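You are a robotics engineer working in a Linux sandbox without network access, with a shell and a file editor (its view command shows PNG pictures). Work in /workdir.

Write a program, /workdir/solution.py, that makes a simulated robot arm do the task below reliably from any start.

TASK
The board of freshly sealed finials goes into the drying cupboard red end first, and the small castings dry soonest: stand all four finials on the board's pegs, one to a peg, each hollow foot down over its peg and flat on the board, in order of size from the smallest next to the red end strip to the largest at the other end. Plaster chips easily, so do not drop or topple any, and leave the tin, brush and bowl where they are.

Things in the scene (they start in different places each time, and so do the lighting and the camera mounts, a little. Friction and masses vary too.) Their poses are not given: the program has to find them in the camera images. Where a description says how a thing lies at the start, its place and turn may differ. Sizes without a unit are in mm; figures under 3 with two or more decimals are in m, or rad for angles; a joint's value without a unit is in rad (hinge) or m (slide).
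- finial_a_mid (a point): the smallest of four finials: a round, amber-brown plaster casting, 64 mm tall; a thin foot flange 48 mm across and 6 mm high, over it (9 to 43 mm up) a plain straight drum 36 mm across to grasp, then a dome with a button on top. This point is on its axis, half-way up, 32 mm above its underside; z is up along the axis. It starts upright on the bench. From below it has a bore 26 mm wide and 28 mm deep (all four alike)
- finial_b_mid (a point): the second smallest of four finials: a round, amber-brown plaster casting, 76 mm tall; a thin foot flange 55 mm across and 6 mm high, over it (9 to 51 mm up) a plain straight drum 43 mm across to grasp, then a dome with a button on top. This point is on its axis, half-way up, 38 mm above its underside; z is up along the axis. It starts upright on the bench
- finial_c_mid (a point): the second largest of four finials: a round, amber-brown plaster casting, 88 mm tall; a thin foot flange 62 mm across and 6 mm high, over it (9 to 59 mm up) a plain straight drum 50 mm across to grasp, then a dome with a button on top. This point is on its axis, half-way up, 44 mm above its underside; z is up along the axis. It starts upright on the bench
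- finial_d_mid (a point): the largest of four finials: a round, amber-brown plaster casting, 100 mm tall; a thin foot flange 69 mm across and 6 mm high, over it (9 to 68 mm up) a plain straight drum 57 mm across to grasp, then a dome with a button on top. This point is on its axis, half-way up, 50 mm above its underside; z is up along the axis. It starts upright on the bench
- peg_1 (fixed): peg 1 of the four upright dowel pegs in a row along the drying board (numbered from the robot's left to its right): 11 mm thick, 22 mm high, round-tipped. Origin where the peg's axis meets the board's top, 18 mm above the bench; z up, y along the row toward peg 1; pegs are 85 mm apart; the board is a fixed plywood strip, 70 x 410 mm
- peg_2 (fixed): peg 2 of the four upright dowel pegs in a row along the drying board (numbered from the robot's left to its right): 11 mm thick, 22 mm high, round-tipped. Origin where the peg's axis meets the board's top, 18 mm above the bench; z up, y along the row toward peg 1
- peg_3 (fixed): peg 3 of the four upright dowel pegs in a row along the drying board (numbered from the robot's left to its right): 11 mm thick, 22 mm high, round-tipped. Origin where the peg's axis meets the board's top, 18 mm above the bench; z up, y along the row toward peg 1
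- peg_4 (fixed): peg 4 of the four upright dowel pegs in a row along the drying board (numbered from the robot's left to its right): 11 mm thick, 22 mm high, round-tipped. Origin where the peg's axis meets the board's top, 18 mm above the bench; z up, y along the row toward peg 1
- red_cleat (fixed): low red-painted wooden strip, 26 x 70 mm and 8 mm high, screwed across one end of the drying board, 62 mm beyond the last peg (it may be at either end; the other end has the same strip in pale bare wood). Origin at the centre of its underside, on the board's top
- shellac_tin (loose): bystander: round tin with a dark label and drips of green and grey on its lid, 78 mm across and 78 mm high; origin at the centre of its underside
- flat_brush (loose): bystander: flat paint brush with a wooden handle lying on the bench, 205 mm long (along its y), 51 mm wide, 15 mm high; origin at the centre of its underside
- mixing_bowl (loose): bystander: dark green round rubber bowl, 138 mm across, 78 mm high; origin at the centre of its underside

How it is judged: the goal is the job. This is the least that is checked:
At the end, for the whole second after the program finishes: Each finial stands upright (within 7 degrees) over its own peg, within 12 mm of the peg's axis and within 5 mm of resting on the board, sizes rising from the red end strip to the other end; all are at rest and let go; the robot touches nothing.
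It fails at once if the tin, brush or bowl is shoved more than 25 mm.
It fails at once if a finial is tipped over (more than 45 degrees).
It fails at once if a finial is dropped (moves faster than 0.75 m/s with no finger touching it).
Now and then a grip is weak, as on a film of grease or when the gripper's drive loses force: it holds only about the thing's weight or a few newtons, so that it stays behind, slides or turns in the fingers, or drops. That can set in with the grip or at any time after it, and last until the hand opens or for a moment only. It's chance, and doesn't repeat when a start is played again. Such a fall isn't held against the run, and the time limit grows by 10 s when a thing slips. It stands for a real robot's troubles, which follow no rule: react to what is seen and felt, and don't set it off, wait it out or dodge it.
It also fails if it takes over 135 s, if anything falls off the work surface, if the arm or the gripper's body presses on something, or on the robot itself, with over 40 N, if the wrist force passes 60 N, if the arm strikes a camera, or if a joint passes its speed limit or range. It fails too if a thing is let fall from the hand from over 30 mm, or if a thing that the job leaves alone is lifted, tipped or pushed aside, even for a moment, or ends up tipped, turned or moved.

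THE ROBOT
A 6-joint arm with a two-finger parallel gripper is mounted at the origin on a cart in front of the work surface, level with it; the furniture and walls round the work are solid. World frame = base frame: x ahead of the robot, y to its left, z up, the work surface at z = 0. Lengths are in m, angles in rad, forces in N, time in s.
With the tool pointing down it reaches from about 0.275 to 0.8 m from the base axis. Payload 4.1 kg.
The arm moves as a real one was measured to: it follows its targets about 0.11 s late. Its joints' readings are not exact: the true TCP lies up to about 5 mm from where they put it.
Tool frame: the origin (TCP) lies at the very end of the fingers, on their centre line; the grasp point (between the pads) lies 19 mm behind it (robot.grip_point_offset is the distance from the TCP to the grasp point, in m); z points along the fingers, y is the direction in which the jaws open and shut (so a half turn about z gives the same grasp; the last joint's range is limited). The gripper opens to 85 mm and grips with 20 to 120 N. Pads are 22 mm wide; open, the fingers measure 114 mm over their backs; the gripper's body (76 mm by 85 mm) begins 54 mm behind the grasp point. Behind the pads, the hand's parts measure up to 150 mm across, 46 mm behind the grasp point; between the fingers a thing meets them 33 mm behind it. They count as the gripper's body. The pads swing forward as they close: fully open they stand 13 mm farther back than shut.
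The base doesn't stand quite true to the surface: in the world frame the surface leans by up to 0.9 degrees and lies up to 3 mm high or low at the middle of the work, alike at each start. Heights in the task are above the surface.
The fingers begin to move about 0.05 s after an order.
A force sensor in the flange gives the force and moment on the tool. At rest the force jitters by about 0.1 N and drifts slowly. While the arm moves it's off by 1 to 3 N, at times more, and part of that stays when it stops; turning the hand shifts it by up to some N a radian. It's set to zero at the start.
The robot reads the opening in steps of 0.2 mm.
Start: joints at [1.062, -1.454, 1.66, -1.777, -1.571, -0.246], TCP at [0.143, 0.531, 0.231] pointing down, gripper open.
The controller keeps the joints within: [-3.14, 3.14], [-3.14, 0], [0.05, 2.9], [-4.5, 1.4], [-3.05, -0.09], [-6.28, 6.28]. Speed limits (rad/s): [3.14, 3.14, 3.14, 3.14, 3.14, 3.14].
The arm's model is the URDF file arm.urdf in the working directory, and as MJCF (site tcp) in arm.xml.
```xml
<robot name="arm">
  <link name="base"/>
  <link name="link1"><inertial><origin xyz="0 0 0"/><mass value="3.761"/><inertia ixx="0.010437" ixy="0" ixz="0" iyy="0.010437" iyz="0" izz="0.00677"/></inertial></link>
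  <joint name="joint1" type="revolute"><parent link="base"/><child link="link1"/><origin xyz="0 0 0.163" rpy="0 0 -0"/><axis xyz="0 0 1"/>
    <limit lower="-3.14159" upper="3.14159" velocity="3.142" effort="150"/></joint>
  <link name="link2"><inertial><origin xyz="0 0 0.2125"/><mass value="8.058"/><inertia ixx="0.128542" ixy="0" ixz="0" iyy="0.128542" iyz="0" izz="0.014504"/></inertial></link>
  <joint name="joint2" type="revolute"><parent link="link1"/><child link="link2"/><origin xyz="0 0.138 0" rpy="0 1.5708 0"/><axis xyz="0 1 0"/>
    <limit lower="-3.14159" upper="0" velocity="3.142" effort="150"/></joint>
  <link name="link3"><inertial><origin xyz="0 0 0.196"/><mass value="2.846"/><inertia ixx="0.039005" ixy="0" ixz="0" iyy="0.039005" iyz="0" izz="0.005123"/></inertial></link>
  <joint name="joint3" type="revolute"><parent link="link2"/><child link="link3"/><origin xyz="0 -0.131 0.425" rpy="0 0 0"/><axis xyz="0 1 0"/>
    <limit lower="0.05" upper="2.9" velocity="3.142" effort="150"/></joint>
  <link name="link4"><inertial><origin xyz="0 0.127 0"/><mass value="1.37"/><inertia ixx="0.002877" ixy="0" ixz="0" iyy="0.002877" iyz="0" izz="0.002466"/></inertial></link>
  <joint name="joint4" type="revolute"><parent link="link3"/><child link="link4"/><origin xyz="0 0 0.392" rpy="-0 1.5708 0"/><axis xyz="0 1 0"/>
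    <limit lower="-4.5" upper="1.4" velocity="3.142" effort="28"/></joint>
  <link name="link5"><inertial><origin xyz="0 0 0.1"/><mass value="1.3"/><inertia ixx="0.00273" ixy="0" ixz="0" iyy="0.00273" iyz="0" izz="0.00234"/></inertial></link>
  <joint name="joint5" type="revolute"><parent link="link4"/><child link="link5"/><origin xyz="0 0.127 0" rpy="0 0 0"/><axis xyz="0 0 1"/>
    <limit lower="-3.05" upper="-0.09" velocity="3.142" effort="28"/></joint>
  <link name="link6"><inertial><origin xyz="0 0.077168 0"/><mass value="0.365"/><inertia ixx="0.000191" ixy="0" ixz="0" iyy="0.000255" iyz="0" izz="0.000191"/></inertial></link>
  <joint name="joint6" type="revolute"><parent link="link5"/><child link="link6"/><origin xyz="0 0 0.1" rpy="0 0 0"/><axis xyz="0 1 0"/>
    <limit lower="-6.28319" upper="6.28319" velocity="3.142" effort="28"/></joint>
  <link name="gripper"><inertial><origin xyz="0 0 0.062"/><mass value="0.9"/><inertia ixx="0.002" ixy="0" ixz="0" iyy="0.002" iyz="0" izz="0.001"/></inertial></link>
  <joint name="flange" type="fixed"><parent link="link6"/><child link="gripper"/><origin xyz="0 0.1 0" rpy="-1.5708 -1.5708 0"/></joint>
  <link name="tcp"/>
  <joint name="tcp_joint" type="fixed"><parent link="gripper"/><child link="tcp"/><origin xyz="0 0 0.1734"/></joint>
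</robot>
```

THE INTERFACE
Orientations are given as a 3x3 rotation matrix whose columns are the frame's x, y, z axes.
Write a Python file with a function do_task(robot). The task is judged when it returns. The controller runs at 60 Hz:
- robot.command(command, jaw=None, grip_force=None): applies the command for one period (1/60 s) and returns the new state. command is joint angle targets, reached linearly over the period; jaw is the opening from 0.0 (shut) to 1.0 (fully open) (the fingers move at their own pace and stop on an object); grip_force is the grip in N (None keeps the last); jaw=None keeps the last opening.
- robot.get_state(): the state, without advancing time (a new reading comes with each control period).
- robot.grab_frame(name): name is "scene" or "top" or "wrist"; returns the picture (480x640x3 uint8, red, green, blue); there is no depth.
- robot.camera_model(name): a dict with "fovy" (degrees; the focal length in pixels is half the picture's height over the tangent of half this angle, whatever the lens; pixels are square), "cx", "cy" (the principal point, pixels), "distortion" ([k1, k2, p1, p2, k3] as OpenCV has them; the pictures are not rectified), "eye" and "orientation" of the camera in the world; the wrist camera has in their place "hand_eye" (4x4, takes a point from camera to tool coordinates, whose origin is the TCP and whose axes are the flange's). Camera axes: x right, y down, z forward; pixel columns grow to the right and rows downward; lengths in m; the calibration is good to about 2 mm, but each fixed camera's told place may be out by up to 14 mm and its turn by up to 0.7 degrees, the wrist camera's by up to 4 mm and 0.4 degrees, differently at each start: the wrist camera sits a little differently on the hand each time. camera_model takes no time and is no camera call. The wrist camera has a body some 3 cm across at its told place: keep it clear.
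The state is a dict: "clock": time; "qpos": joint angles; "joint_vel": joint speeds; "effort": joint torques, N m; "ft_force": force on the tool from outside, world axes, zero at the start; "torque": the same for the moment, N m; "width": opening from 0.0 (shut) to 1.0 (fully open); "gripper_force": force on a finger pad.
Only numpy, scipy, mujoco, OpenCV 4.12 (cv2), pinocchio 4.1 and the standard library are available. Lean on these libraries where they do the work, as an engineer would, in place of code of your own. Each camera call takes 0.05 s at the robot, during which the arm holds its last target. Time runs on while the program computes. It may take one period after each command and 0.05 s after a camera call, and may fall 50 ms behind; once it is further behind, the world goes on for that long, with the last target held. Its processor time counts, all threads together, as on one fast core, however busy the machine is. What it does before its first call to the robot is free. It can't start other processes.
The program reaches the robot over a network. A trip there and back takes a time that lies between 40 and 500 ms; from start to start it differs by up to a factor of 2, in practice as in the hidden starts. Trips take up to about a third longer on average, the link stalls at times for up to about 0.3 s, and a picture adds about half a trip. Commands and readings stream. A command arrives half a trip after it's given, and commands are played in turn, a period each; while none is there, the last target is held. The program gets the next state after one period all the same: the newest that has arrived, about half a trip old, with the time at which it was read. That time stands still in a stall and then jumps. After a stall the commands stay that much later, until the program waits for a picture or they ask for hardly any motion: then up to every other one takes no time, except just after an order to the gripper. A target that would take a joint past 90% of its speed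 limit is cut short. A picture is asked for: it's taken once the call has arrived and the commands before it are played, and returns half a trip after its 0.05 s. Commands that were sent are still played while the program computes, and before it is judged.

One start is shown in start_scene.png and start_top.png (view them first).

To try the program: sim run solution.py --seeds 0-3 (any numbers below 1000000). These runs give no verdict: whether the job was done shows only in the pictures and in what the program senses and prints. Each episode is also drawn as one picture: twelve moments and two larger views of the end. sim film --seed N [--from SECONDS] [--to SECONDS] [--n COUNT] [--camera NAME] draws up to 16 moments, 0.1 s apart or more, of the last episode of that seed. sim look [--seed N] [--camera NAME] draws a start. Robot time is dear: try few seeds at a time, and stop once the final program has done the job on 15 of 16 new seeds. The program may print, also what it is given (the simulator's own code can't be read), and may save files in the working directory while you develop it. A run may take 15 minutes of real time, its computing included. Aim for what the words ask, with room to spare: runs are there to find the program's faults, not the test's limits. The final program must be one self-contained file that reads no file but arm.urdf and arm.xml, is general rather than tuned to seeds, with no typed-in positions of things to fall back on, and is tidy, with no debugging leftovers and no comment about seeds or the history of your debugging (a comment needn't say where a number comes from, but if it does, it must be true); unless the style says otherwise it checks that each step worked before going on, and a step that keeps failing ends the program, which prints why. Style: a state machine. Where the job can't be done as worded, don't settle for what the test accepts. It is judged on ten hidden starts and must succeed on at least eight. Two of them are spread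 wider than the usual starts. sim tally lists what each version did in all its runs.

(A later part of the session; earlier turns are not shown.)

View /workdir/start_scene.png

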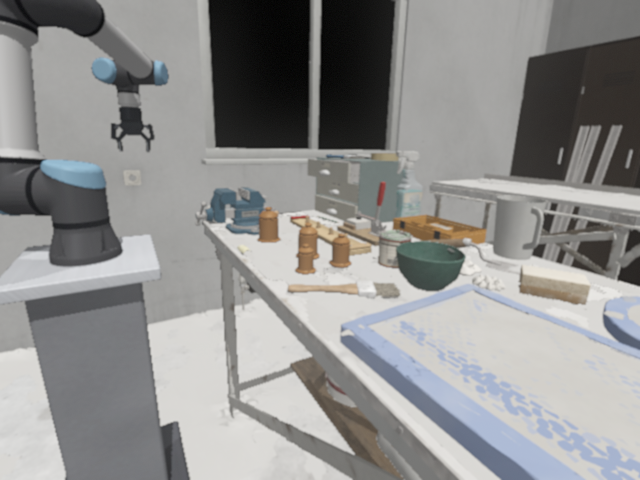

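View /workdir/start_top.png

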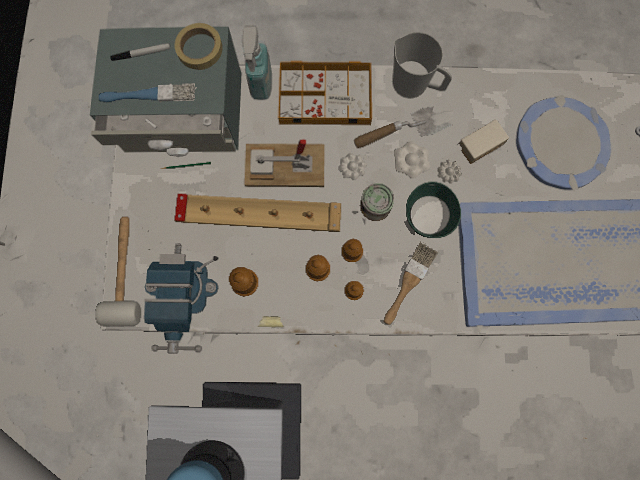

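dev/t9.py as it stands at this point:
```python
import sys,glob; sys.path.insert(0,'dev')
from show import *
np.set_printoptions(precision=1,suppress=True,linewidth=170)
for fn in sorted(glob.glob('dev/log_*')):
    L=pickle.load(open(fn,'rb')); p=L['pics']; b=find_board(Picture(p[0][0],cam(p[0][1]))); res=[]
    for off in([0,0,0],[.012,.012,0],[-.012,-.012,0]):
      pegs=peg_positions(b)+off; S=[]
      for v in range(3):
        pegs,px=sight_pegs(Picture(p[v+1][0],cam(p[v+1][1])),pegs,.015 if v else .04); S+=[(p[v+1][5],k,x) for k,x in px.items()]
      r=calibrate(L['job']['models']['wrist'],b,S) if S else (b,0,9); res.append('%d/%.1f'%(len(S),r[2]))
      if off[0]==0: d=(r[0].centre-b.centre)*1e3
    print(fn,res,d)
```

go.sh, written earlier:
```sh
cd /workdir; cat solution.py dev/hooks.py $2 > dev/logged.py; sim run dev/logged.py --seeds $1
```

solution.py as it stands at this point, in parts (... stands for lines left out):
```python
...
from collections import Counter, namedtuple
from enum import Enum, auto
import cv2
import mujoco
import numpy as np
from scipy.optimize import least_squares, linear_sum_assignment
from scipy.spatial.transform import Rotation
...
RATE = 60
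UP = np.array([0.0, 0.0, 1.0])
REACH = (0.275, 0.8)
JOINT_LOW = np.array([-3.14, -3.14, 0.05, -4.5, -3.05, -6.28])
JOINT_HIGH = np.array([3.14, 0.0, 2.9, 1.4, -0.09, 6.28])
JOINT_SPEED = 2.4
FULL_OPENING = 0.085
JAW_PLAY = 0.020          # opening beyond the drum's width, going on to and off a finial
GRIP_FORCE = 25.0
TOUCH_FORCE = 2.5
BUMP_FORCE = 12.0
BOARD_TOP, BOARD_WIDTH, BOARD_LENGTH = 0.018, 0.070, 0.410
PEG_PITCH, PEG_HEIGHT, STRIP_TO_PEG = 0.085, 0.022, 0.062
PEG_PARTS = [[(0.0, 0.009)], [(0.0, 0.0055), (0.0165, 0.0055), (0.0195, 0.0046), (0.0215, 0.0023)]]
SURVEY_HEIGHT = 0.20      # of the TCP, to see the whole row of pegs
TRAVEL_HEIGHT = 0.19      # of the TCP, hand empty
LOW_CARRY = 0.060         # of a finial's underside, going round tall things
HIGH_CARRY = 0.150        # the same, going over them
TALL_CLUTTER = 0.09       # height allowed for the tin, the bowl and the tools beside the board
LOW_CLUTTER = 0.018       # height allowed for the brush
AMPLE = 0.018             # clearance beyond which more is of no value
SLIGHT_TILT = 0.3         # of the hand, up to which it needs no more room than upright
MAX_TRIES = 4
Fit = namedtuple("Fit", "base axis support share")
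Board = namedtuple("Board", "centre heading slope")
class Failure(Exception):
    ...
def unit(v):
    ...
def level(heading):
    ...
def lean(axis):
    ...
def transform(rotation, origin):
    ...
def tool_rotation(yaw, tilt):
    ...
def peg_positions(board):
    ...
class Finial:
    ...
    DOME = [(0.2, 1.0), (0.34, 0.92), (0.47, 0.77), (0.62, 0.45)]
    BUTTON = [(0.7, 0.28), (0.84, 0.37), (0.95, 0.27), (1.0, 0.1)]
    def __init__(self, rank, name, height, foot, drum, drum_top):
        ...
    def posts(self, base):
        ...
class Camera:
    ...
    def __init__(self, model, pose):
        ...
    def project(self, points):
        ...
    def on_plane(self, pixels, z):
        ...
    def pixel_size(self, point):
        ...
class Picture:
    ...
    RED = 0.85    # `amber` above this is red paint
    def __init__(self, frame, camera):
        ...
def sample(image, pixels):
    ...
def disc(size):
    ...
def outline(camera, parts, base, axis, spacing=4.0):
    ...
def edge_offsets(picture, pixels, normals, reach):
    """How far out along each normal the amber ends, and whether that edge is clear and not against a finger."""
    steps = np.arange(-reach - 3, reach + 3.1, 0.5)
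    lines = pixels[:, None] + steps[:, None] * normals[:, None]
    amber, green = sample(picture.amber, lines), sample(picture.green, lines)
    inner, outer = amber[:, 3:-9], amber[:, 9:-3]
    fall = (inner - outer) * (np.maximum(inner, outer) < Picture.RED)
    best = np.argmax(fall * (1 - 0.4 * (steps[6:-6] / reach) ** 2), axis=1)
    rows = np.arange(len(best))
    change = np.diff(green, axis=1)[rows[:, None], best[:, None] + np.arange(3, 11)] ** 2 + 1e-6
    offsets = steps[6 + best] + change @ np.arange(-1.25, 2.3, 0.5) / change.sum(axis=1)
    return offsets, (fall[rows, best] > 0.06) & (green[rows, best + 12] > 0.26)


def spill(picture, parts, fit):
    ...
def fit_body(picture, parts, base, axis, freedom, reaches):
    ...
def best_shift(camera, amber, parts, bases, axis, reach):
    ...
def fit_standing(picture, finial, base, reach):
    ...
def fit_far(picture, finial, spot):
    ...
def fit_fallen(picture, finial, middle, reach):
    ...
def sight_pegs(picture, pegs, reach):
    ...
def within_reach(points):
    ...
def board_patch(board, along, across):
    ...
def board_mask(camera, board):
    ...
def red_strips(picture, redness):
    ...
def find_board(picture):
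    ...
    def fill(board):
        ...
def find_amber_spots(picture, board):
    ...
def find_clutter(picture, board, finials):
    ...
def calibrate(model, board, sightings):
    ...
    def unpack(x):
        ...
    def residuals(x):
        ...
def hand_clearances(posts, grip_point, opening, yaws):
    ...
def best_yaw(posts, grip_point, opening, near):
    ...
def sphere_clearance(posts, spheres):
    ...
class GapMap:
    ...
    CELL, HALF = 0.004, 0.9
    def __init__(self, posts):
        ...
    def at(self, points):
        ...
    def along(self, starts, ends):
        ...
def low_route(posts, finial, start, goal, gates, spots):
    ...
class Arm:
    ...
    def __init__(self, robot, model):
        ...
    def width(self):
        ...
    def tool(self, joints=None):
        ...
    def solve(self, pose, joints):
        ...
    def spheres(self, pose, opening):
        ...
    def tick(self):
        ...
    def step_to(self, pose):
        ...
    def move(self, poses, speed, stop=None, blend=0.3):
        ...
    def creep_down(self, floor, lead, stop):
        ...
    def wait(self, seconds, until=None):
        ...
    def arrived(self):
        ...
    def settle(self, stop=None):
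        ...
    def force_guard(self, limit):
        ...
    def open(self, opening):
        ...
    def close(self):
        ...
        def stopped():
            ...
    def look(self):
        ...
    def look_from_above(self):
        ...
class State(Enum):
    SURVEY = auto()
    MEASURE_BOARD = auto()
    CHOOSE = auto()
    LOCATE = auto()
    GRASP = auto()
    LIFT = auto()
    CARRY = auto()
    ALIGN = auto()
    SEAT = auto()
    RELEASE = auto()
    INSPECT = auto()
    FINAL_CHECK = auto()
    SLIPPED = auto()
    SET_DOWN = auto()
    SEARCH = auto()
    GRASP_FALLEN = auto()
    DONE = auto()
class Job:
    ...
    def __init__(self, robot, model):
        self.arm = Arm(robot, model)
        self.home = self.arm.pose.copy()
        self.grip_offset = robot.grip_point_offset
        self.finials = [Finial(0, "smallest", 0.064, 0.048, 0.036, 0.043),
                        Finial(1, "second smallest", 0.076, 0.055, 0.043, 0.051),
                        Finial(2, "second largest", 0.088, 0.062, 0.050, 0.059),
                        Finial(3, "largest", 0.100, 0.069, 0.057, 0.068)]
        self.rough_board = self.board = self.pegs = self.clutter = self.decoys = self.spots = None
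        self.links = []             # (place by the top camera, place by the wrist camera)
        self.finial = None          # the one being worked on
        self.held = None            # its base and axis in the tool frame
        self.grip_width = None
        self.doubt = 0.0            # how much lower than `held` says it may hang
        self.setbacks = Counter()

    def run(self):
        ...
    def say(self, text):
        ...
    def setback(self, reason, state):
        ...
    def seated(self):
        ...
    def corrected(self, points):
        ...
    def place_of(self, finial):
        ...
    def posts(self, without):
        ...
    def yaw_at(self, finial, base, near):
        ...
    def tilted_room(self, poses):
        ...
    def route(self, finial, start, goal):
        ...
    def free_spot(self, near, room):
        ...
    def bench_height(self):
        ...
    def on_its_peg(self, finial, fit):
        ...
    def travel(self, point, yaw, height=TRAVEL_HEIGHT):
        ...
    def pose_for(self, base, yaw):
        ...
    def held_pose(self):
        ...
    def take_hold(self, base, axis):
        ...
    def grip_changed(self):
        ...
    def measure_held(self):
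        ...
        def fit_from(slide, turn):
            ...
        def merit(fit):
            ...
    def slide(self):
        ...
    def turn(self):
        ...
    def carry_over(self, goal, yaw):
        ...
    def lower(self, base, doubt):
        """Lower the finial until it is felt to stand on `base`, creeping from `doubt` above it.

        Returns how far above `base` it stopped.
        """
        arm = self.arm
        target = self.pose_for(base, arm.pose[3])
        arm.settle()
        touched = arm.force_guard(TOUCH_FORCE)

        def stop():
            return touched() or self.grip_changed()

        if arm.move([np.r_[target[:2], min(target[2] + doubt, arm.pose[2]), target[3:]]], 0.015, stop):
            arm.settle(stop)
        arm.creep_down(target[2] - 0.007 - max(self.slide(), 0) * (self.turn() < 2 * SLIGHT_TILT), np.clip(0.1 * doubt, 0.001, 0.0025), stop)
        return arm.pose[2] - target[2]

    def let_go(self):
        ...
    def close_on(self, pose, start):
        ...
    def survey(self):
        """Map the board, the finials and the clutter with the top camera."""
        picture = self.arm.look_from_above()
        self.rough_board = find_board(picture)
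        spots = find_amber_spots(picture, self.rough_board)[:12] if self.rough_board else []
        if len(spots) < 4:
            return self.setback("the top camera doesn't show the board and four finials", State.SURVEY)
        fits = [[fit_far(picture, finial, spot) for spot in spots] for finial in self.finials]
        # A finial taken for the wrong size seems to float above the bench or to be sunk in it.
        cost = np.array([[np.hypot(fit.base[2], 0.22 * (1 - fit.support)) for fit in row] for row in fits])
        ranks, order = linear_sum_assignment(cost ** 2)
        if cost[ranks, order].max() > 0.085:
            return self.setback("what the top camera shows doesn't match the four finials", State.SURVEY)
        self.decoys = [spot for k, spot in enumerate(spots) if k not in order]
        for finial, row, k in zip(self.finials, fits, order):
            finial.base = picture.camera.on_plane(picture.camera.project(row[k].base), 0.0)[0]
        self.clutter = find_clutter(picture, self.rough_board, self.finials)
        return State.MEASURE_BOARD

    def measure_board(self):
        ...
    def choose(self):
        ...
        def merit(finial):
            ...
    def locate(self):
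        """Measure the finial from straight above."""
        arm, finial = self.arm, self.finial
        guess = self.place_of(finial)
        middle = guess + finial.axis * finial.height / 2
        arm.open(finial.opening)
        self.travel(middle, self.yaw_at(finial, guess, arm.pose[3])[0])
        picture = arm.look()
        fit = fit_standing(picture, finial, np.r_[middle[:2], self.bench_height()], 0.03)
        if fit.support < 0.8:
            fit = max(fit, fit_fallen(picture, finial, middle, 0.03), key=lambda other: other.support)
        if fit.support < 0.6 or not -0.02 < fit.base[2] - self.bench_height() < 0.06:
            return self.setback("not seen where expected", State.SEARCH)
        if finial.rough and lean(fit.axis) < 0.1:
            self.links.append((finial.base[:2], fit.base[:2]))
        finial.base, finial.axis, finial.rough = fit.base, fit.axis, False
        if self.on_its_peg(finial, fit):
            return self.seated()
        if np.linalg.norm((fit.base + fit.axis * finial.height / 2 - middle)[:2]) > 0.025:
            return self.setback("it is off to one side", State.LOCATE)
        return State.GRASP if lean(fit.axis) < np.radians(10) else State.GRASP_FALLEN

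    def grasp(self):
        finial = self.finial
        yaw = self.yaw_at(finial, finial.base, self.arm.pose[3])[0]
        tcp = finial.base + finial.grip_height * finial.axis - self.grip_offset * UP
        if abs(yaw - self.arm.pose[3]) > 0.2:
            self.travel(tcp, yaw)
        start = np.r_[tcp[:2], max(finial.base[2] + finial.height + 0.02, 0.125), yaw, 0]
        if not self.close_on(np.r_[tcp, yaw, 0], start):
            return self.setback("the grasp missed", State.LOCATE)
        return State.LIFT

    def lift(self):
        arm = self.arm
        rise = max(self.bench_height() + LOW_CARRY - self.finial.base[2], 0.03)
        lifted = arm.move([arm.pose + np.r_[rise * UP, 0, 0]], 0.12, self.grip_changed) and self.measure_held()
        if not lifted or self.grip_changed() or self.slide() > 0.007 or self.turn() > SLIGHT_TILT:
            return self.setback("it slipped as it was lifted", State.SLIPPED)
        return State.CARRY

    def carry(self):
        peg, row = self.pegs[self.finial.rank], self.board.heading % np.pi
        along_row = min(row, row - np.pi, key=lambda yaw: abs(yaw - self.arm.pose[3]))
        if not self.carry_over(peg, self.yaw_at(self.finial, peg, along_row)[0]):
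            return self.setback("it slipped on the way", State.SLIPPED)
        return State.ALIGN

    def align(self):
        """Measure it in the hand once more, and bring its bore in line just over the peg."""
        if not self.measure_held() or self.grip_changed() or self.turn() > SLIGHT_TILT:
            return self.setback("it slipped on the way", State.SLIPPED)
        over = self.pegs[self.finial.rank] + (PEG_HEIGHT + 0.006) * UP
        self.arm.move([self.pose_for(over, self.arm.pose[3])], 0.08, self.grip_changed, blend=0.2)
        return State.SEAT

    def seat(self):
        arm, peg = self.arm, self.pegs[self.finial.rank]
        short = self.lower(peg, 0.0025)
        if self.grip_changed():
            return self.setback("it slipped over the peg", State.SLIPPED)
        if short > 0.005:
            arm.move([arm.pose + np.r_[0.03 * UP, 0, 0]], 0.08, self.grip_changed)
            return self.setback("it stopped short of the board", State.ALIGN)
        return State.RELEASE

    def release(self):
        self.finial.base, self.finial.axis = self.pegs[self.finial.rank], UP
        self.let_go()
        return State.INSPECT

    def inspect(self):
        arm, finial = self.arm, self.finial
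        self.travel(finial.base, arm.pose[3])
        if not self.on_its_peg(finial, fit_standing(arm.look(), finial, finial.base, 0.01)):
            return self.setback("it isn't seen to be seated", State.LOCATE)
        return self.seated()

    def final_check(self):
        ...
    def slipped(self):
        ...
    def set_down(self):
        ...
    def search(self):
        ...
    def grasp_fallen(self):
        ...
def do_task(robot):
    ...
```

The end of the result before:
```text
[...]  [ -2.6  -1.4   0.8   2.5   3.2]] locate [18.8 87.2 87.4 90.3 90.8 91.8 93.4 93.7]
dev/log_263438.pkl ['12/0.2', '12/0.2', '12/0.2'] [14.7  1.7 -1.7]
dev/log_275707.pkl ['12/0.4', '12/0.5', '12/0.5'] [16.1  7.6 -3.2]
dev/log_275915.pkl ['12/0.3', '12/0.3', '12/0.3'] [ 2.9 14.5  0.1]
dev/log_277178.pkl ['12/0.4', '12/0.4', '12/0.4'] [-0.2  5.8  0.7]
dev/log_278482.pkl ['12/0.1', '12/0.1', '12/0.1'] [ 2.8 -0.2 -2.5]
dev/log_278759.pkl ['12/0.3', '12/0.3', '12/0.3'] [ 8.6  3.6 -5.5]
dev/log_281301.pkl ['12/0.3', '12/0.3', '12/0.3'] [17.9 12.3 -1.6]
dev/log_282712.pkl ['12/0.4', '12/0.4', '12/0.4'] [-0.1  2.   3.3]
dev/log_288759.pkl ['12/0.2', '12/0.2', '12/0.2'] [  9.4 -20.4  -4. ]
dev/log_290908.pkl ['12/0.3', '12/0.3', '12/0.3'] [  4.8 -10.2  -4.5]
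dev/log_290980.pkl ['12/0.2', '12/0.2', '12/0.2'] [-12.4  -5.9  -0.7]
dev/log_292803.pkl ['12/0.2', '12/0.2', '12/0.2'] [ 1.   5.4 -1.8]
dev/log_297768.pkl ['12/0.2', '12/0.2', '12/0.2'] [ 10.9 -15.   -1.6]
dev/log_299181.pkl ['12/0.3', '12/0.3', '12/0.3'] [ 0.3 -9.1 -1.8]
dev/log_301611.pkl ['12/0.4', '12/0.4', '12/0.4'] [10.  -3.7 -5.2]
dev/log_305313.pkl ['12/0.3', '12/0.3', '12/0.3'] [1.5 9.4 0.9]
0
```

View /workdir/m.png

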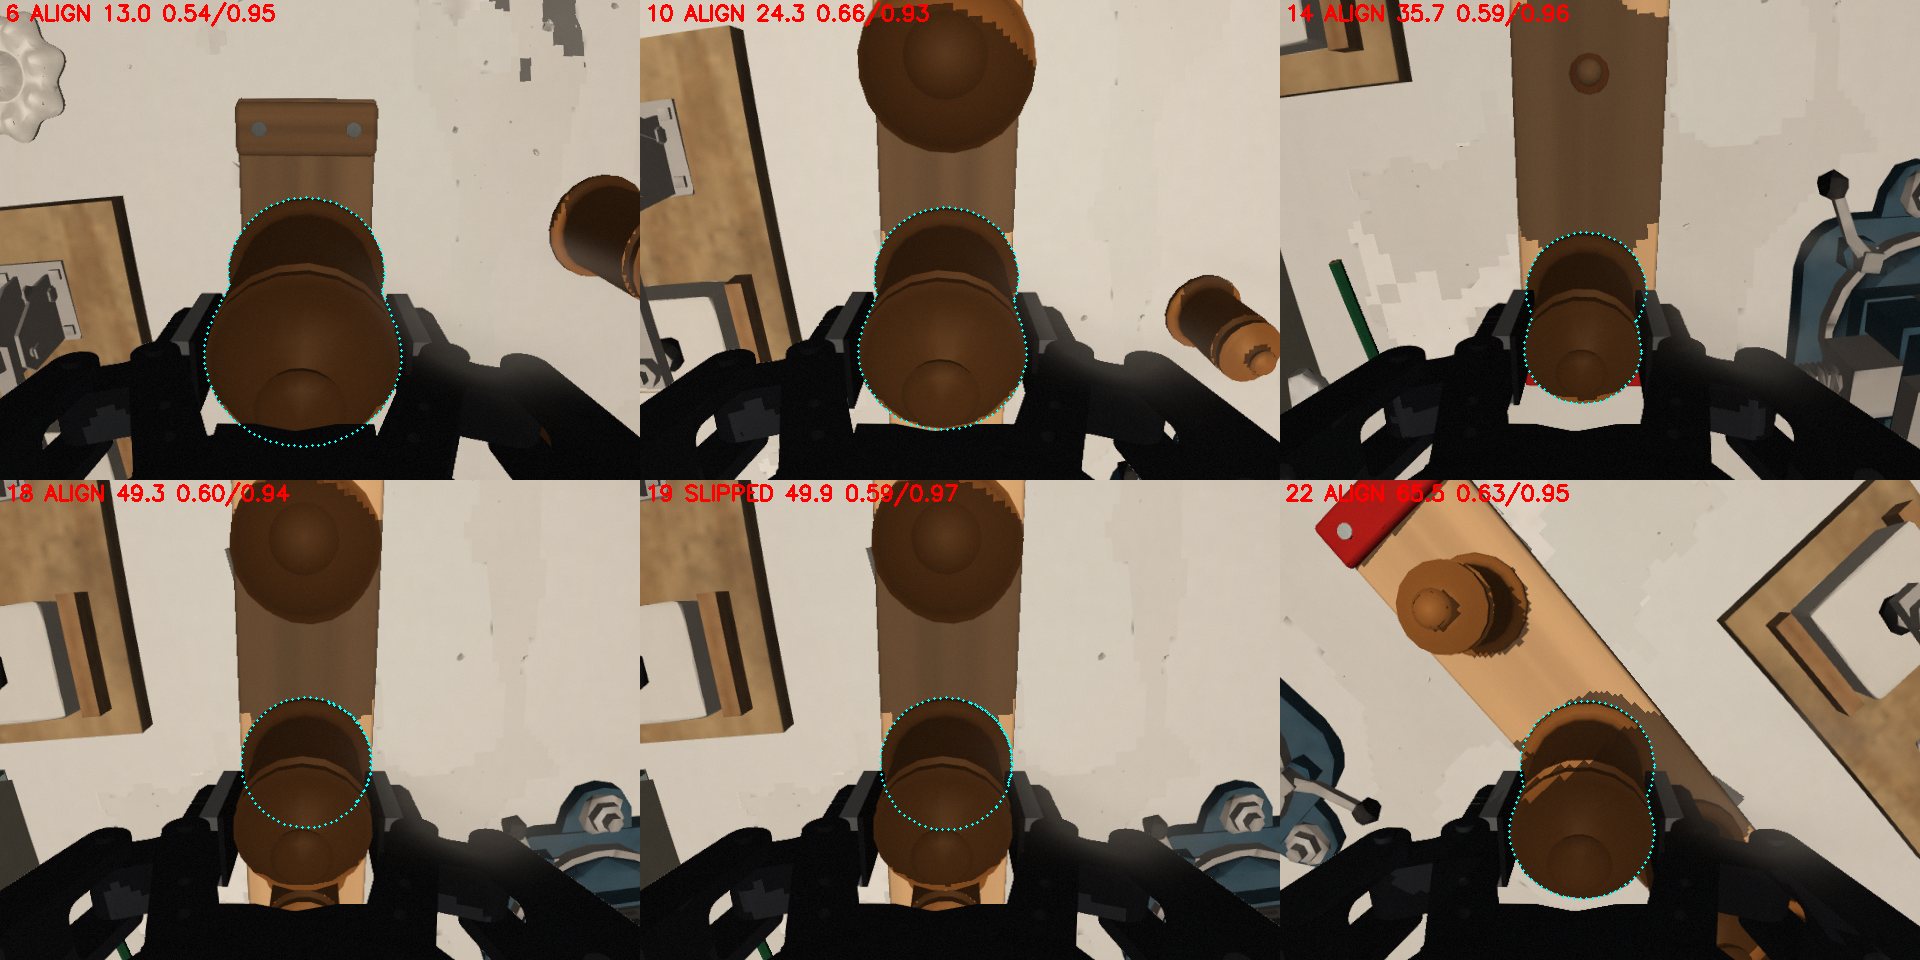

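```bash
cd /workdir; python3 - <<'E'
s=open('solution.py').read()
def rep(a,b):
    global s
    assert s.count(a)==1,a
    s=s.replace(a,b)
rep("    return offsets, (fall[rows, best] > 0.06) & (green[rows, best + 12] > 0.26)\n","""    lit_beyond = green[rows, best + 12] > np.clip(1.25 * green[rows, best + 1], 0.16, 0.26)
    return offsets, (fall[rows, best] > 0.06) & lit_beyond
""")
rep('''            fit = max(fit, fit_fallen(picture, finial, middle, 0.03), key=lambda other: other.support)
''','''            fallen = fit_fallen(picture, finial, middle, 0.03)
            if fallen.support - spill(picture, finial.parts, fallen) > fit.support + 0.1:
                fit = fallen
''')
rep('''        arm.creep_down(target[2] - 0.007 - max(self.slide(), 0) * (self.turn() < 2 * SLIGHT_TILT),''','''        slid = max(self.slide(), 0.0) if self.turn() < 2 * SLIGHT_TILT else 0.0
        arm.creep_down(target[2] - 0.007 - slid,''')
rep('''        self.clutter = find_clutter(picture, self.rough_board, self.finials)
        return State.MEASURE_BOARD''','''        self.clutter = find_clutter(picture, self.rough_board, self.finials)
        return State.MEASURE_BOARD''')
rep('''        self.rough_board = self.board = self.pegs = self.clutter = self.decoys = self.spots = None
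''','''        self.rough_board = None     # by the top camera
        self.board = self.pegs = None
        self.clutter = None         # posts over the other things, by the top camera
        self.decoys = None          # amber spots in the top camera's picture that aren't finials
        self.spots = None           # a grid of places known to be over the bench
''')
rep('''    def grasp(self):
''','''    def grasp(self):
        """Grasp the drum from above, with the jaws turned clear of the neighbours."""
''')
rep('''    def lift(self):
''','''    def lift(self):
        """Lift it, and check by the fingers' opening and the wrist camera that it has come along."""
''')
rep('''    def carry(self):
''','''    def carry(self):
        """Take it over its peg, with the jaws across the row where there is room."""
''')
rep('''    def seat(self):
''','''    def seat(self):
        """Lower it over the peg until the board is felt."""
''')
rep('''    def inspect(self):
''','''    def inspect(self):
        """Check from above that it stands on the board over its peg."""
''')
open('solution.py','w').write(s)
E
python3 dev/t10.py solution; python3 dev/t9.py | cut -c1-55 | paste - - -; awk 'length>120{print FNR}' solution.py; bash dev/go.sh 233 | grep -v -e CARRY -e 'seated$'
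```

```text
278482 5 LIFT 0 True 1 [ 11.2   1.4  69.  100.    0. ] 34
278482 6 SLIPPED 0 True 1 [ 11.1   1.4  69.  100.    0. ] 34
278482 12 LIFT 2 True 7 [-5.5 21.4 55.5 98.9  0. ] 49
278482 13 SLIPPED 2 True 7 [-5.5 21.4 55.5 98.9  0. ] 49
278482 19 SLIPPED 1 True 13 [61.5  1.4 74.8 98.7  0. ] 0
278482 25 SLIPPED 3 True 1 [44.4  0.6 69.6 94.   0. ] 21
278759 18 ALIGN 3 True 1 [-3.7  0.5 40.  97.4  0. ] 56
288759 19 SLIPPED 2 True 13 [47.1  1.3 76.7 98.9  0. ] 18
290908 6 ALIGN 1 True 1 [ 3.7  0.6 67.9 98.9  0. ] 42
290908 10 ALIGN 0 True 7 [ -1.1   1.6  43.5 100.   18.7] 35
290908 17 SLIPPED 2 True 13 [ 58.6   1.3  77.5 100.    0. ] 0
290980 5 LIFT 1 True 1 [ 3.8  1.1 68.1 96.9  0. ] 41
290980 10 ALIGN 3 True 1 [  3.7   0.4  63.6 100.    0. ] 55
290980 13 LIFT 2 True 1 [  4.2   0.5  64.1 100.    9.6] 48
290980 14 ALIGN 2 True 1 [ 4.1  1.  58.  96.8 12.1] 48
125 [[ -3.4  -1.1   0.    2.4   3.4]
 [  0.1   0.2   0.8   2.1   2.8]
 [ 43.   47.6  61.8  69.4  75.6]
 [ 87.1  93.7  98.8 100.  100. ]
 [  0.    0.    0.    8.7  13. ]]
inspect [[ 80.4  83.8  96.1 100.  100. ]
 [ -2.6  -1.4   0.8   2.5   3.2]] locate [18.8 87.2 87.4 90.3 90.8 91.8 93.4 93.7]
dev/log_263438.pkl ['12/0.2', '12/0.2', '12/0.2'] [14.7	dev/log_275707.pkl ['12/0.4', '12/0.5', '12/0.5'] [16.1	dev/log_275915.pkl ['12/0.3', '12/0.3', '12/0.3'] [ 2.9
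dev/log_277178.pkl ['12/0.4', '12/0.4', '12/0.4'] [-0.2	dev/log_278482.pkl ['12/0.1', '12/0.1', '12/0.1'] [ 2.8	dev/log_278759.pkl ['12/0.3', '12/0.3', '12/0.3'] [ 8.6
dev/log_281301.pkl ['12/0.3', '12/0.3', '12/0.3'] [17.9	dev/log_282712.pkl ['12/0.4', '12/0.4', '12/0.4'] [-0.1	dev/log_288759.pkl ['12/0.2', '12/0.2', '12/0.2'] [  9.
dev/log_290908.pkl ['12/0.3', '12/0.3', '12/0.3'] [  4.	dev/log_290980.pkl ['12/0.2', '12/0.2', '12/0.2'] [-12.	dev/log_292803.pkl ['12/0.2', '12/0.2', '12/0.2'] [ 1. 
dev/log_297768.pkl ['12/0.2', '12/0.2', '12/0.2'] [ 10.	dev/log_299181.pkl ['12/0.3', '12/0.3', '12/0.3'] [ 0.3	dev/log_301611.pkl ['12/0.4', '12/0.4', '12/0.4'] [10. 
dev/log_305313.pkl ['12/0.4', '12/0.4', '12/0.4'] [1.5 		
seed 233: ran (60.99 s, 1.1 s of it while the program computed)
  peaks (forces smoothed over 0.04 s; joint_speed as a share of its limit): {'wrist_N': 6.86, 'joint_speed': 0.64}
  printed:
    log 288759
      6.1 MEASURE_BOARD [612.6 -23.5  13.9] slope -9.9
      7.8 LOCATE 3 [ 404.  -221.    -5.2] lean 0 sup 1.00 room 18
      11.5 LIFT held [ 0.7 -0.5 42.3] ax [0.5 0.2] slide -1.0 sup 0.50/1.00 w 55.9
      14.7 ALIGN held [ 0.7 -0.5 42.4] ax [0.4 0.2] slide -0.9 sup 0.48/0.99 w 55.9
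      18.0 SEAT  short -0.9 Fmax 5.7 room 18
      19.3 INSPECT [-0.9  0.2 -1. ] sup 0.90
      21.9 LOCATE 0 [ 454.  -335.9   -0.9] lean 0 sup 1.00 room 17
      25.5 LIFT held [ 0.7 -0.5 23.4] ax [-1.6  0.1] slide 0.3 sup 0.65/0.94 w 35.0
      28.0 ALIGN held [ 0.7 -0.4 23.6] ax [-1.8  0.1] slide 0.4 sup 0.66/0.92 w 35.0
      31.0 SEAT  short 0.7 Fmax 6.2 room 17
      32.4 INSPECT [ 0.5 -0.3  2.6] sup 0.95
      34.3 LOCATE 2 [ 568.  -421.8    0.4] lean 0 sup 0.97 room 15
      38.0 LIFT held [ 0.7 -0.6 36.7] ax [-2.8 -0.8] slide 0.1 sup 0.48/0.92 w 49.0
      41.6 ALIGN held [ 0.7 -0.7 36.9] ax [-1.2  0.4] slide 0.4 sup 0.52/0.95 w 49.0
      45.0 SEAT  short -0.7 Fmax 5.6 room 18
      46.3 INSPECT [-0.6 -0.4  0.4] sup 0.97
      47.3 LOCATE 1 [513.1 -24.9  -5.7] lean 0 sup 1.00 room 2
      50.8 LIFT held [ 0.6 -0.2 29.9] ax [-0.8 -0.1] slide -0.0 sup 0.63/0.94 w 41.9
      53.6 ALIGN held [ 0.7 -0.2 30.1] ax [-1. -0.] slide 0.2 sup 0.64/0.97 w 41.9
      57.0 SEAT  short -0.3 Fmax 5.9 room 16
      58.4 INSPECT [ 0.  -0.3  2.6] sup 0.98
    [ 59.5 s] all four finials stand on their pegs, the smallest at the red end
      59.5 FINAL_CHECK [ 0.1 -0.4 -0.4] 0.98 [-0.3 -0.  -3.7] 0.98 [-0.8 -0.2  0.7] 0.95 [-0.5  0.3  0.1] 0.80
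seed 233 drawn, picture: /workdir/pics/film_31_233.png
1 run
```

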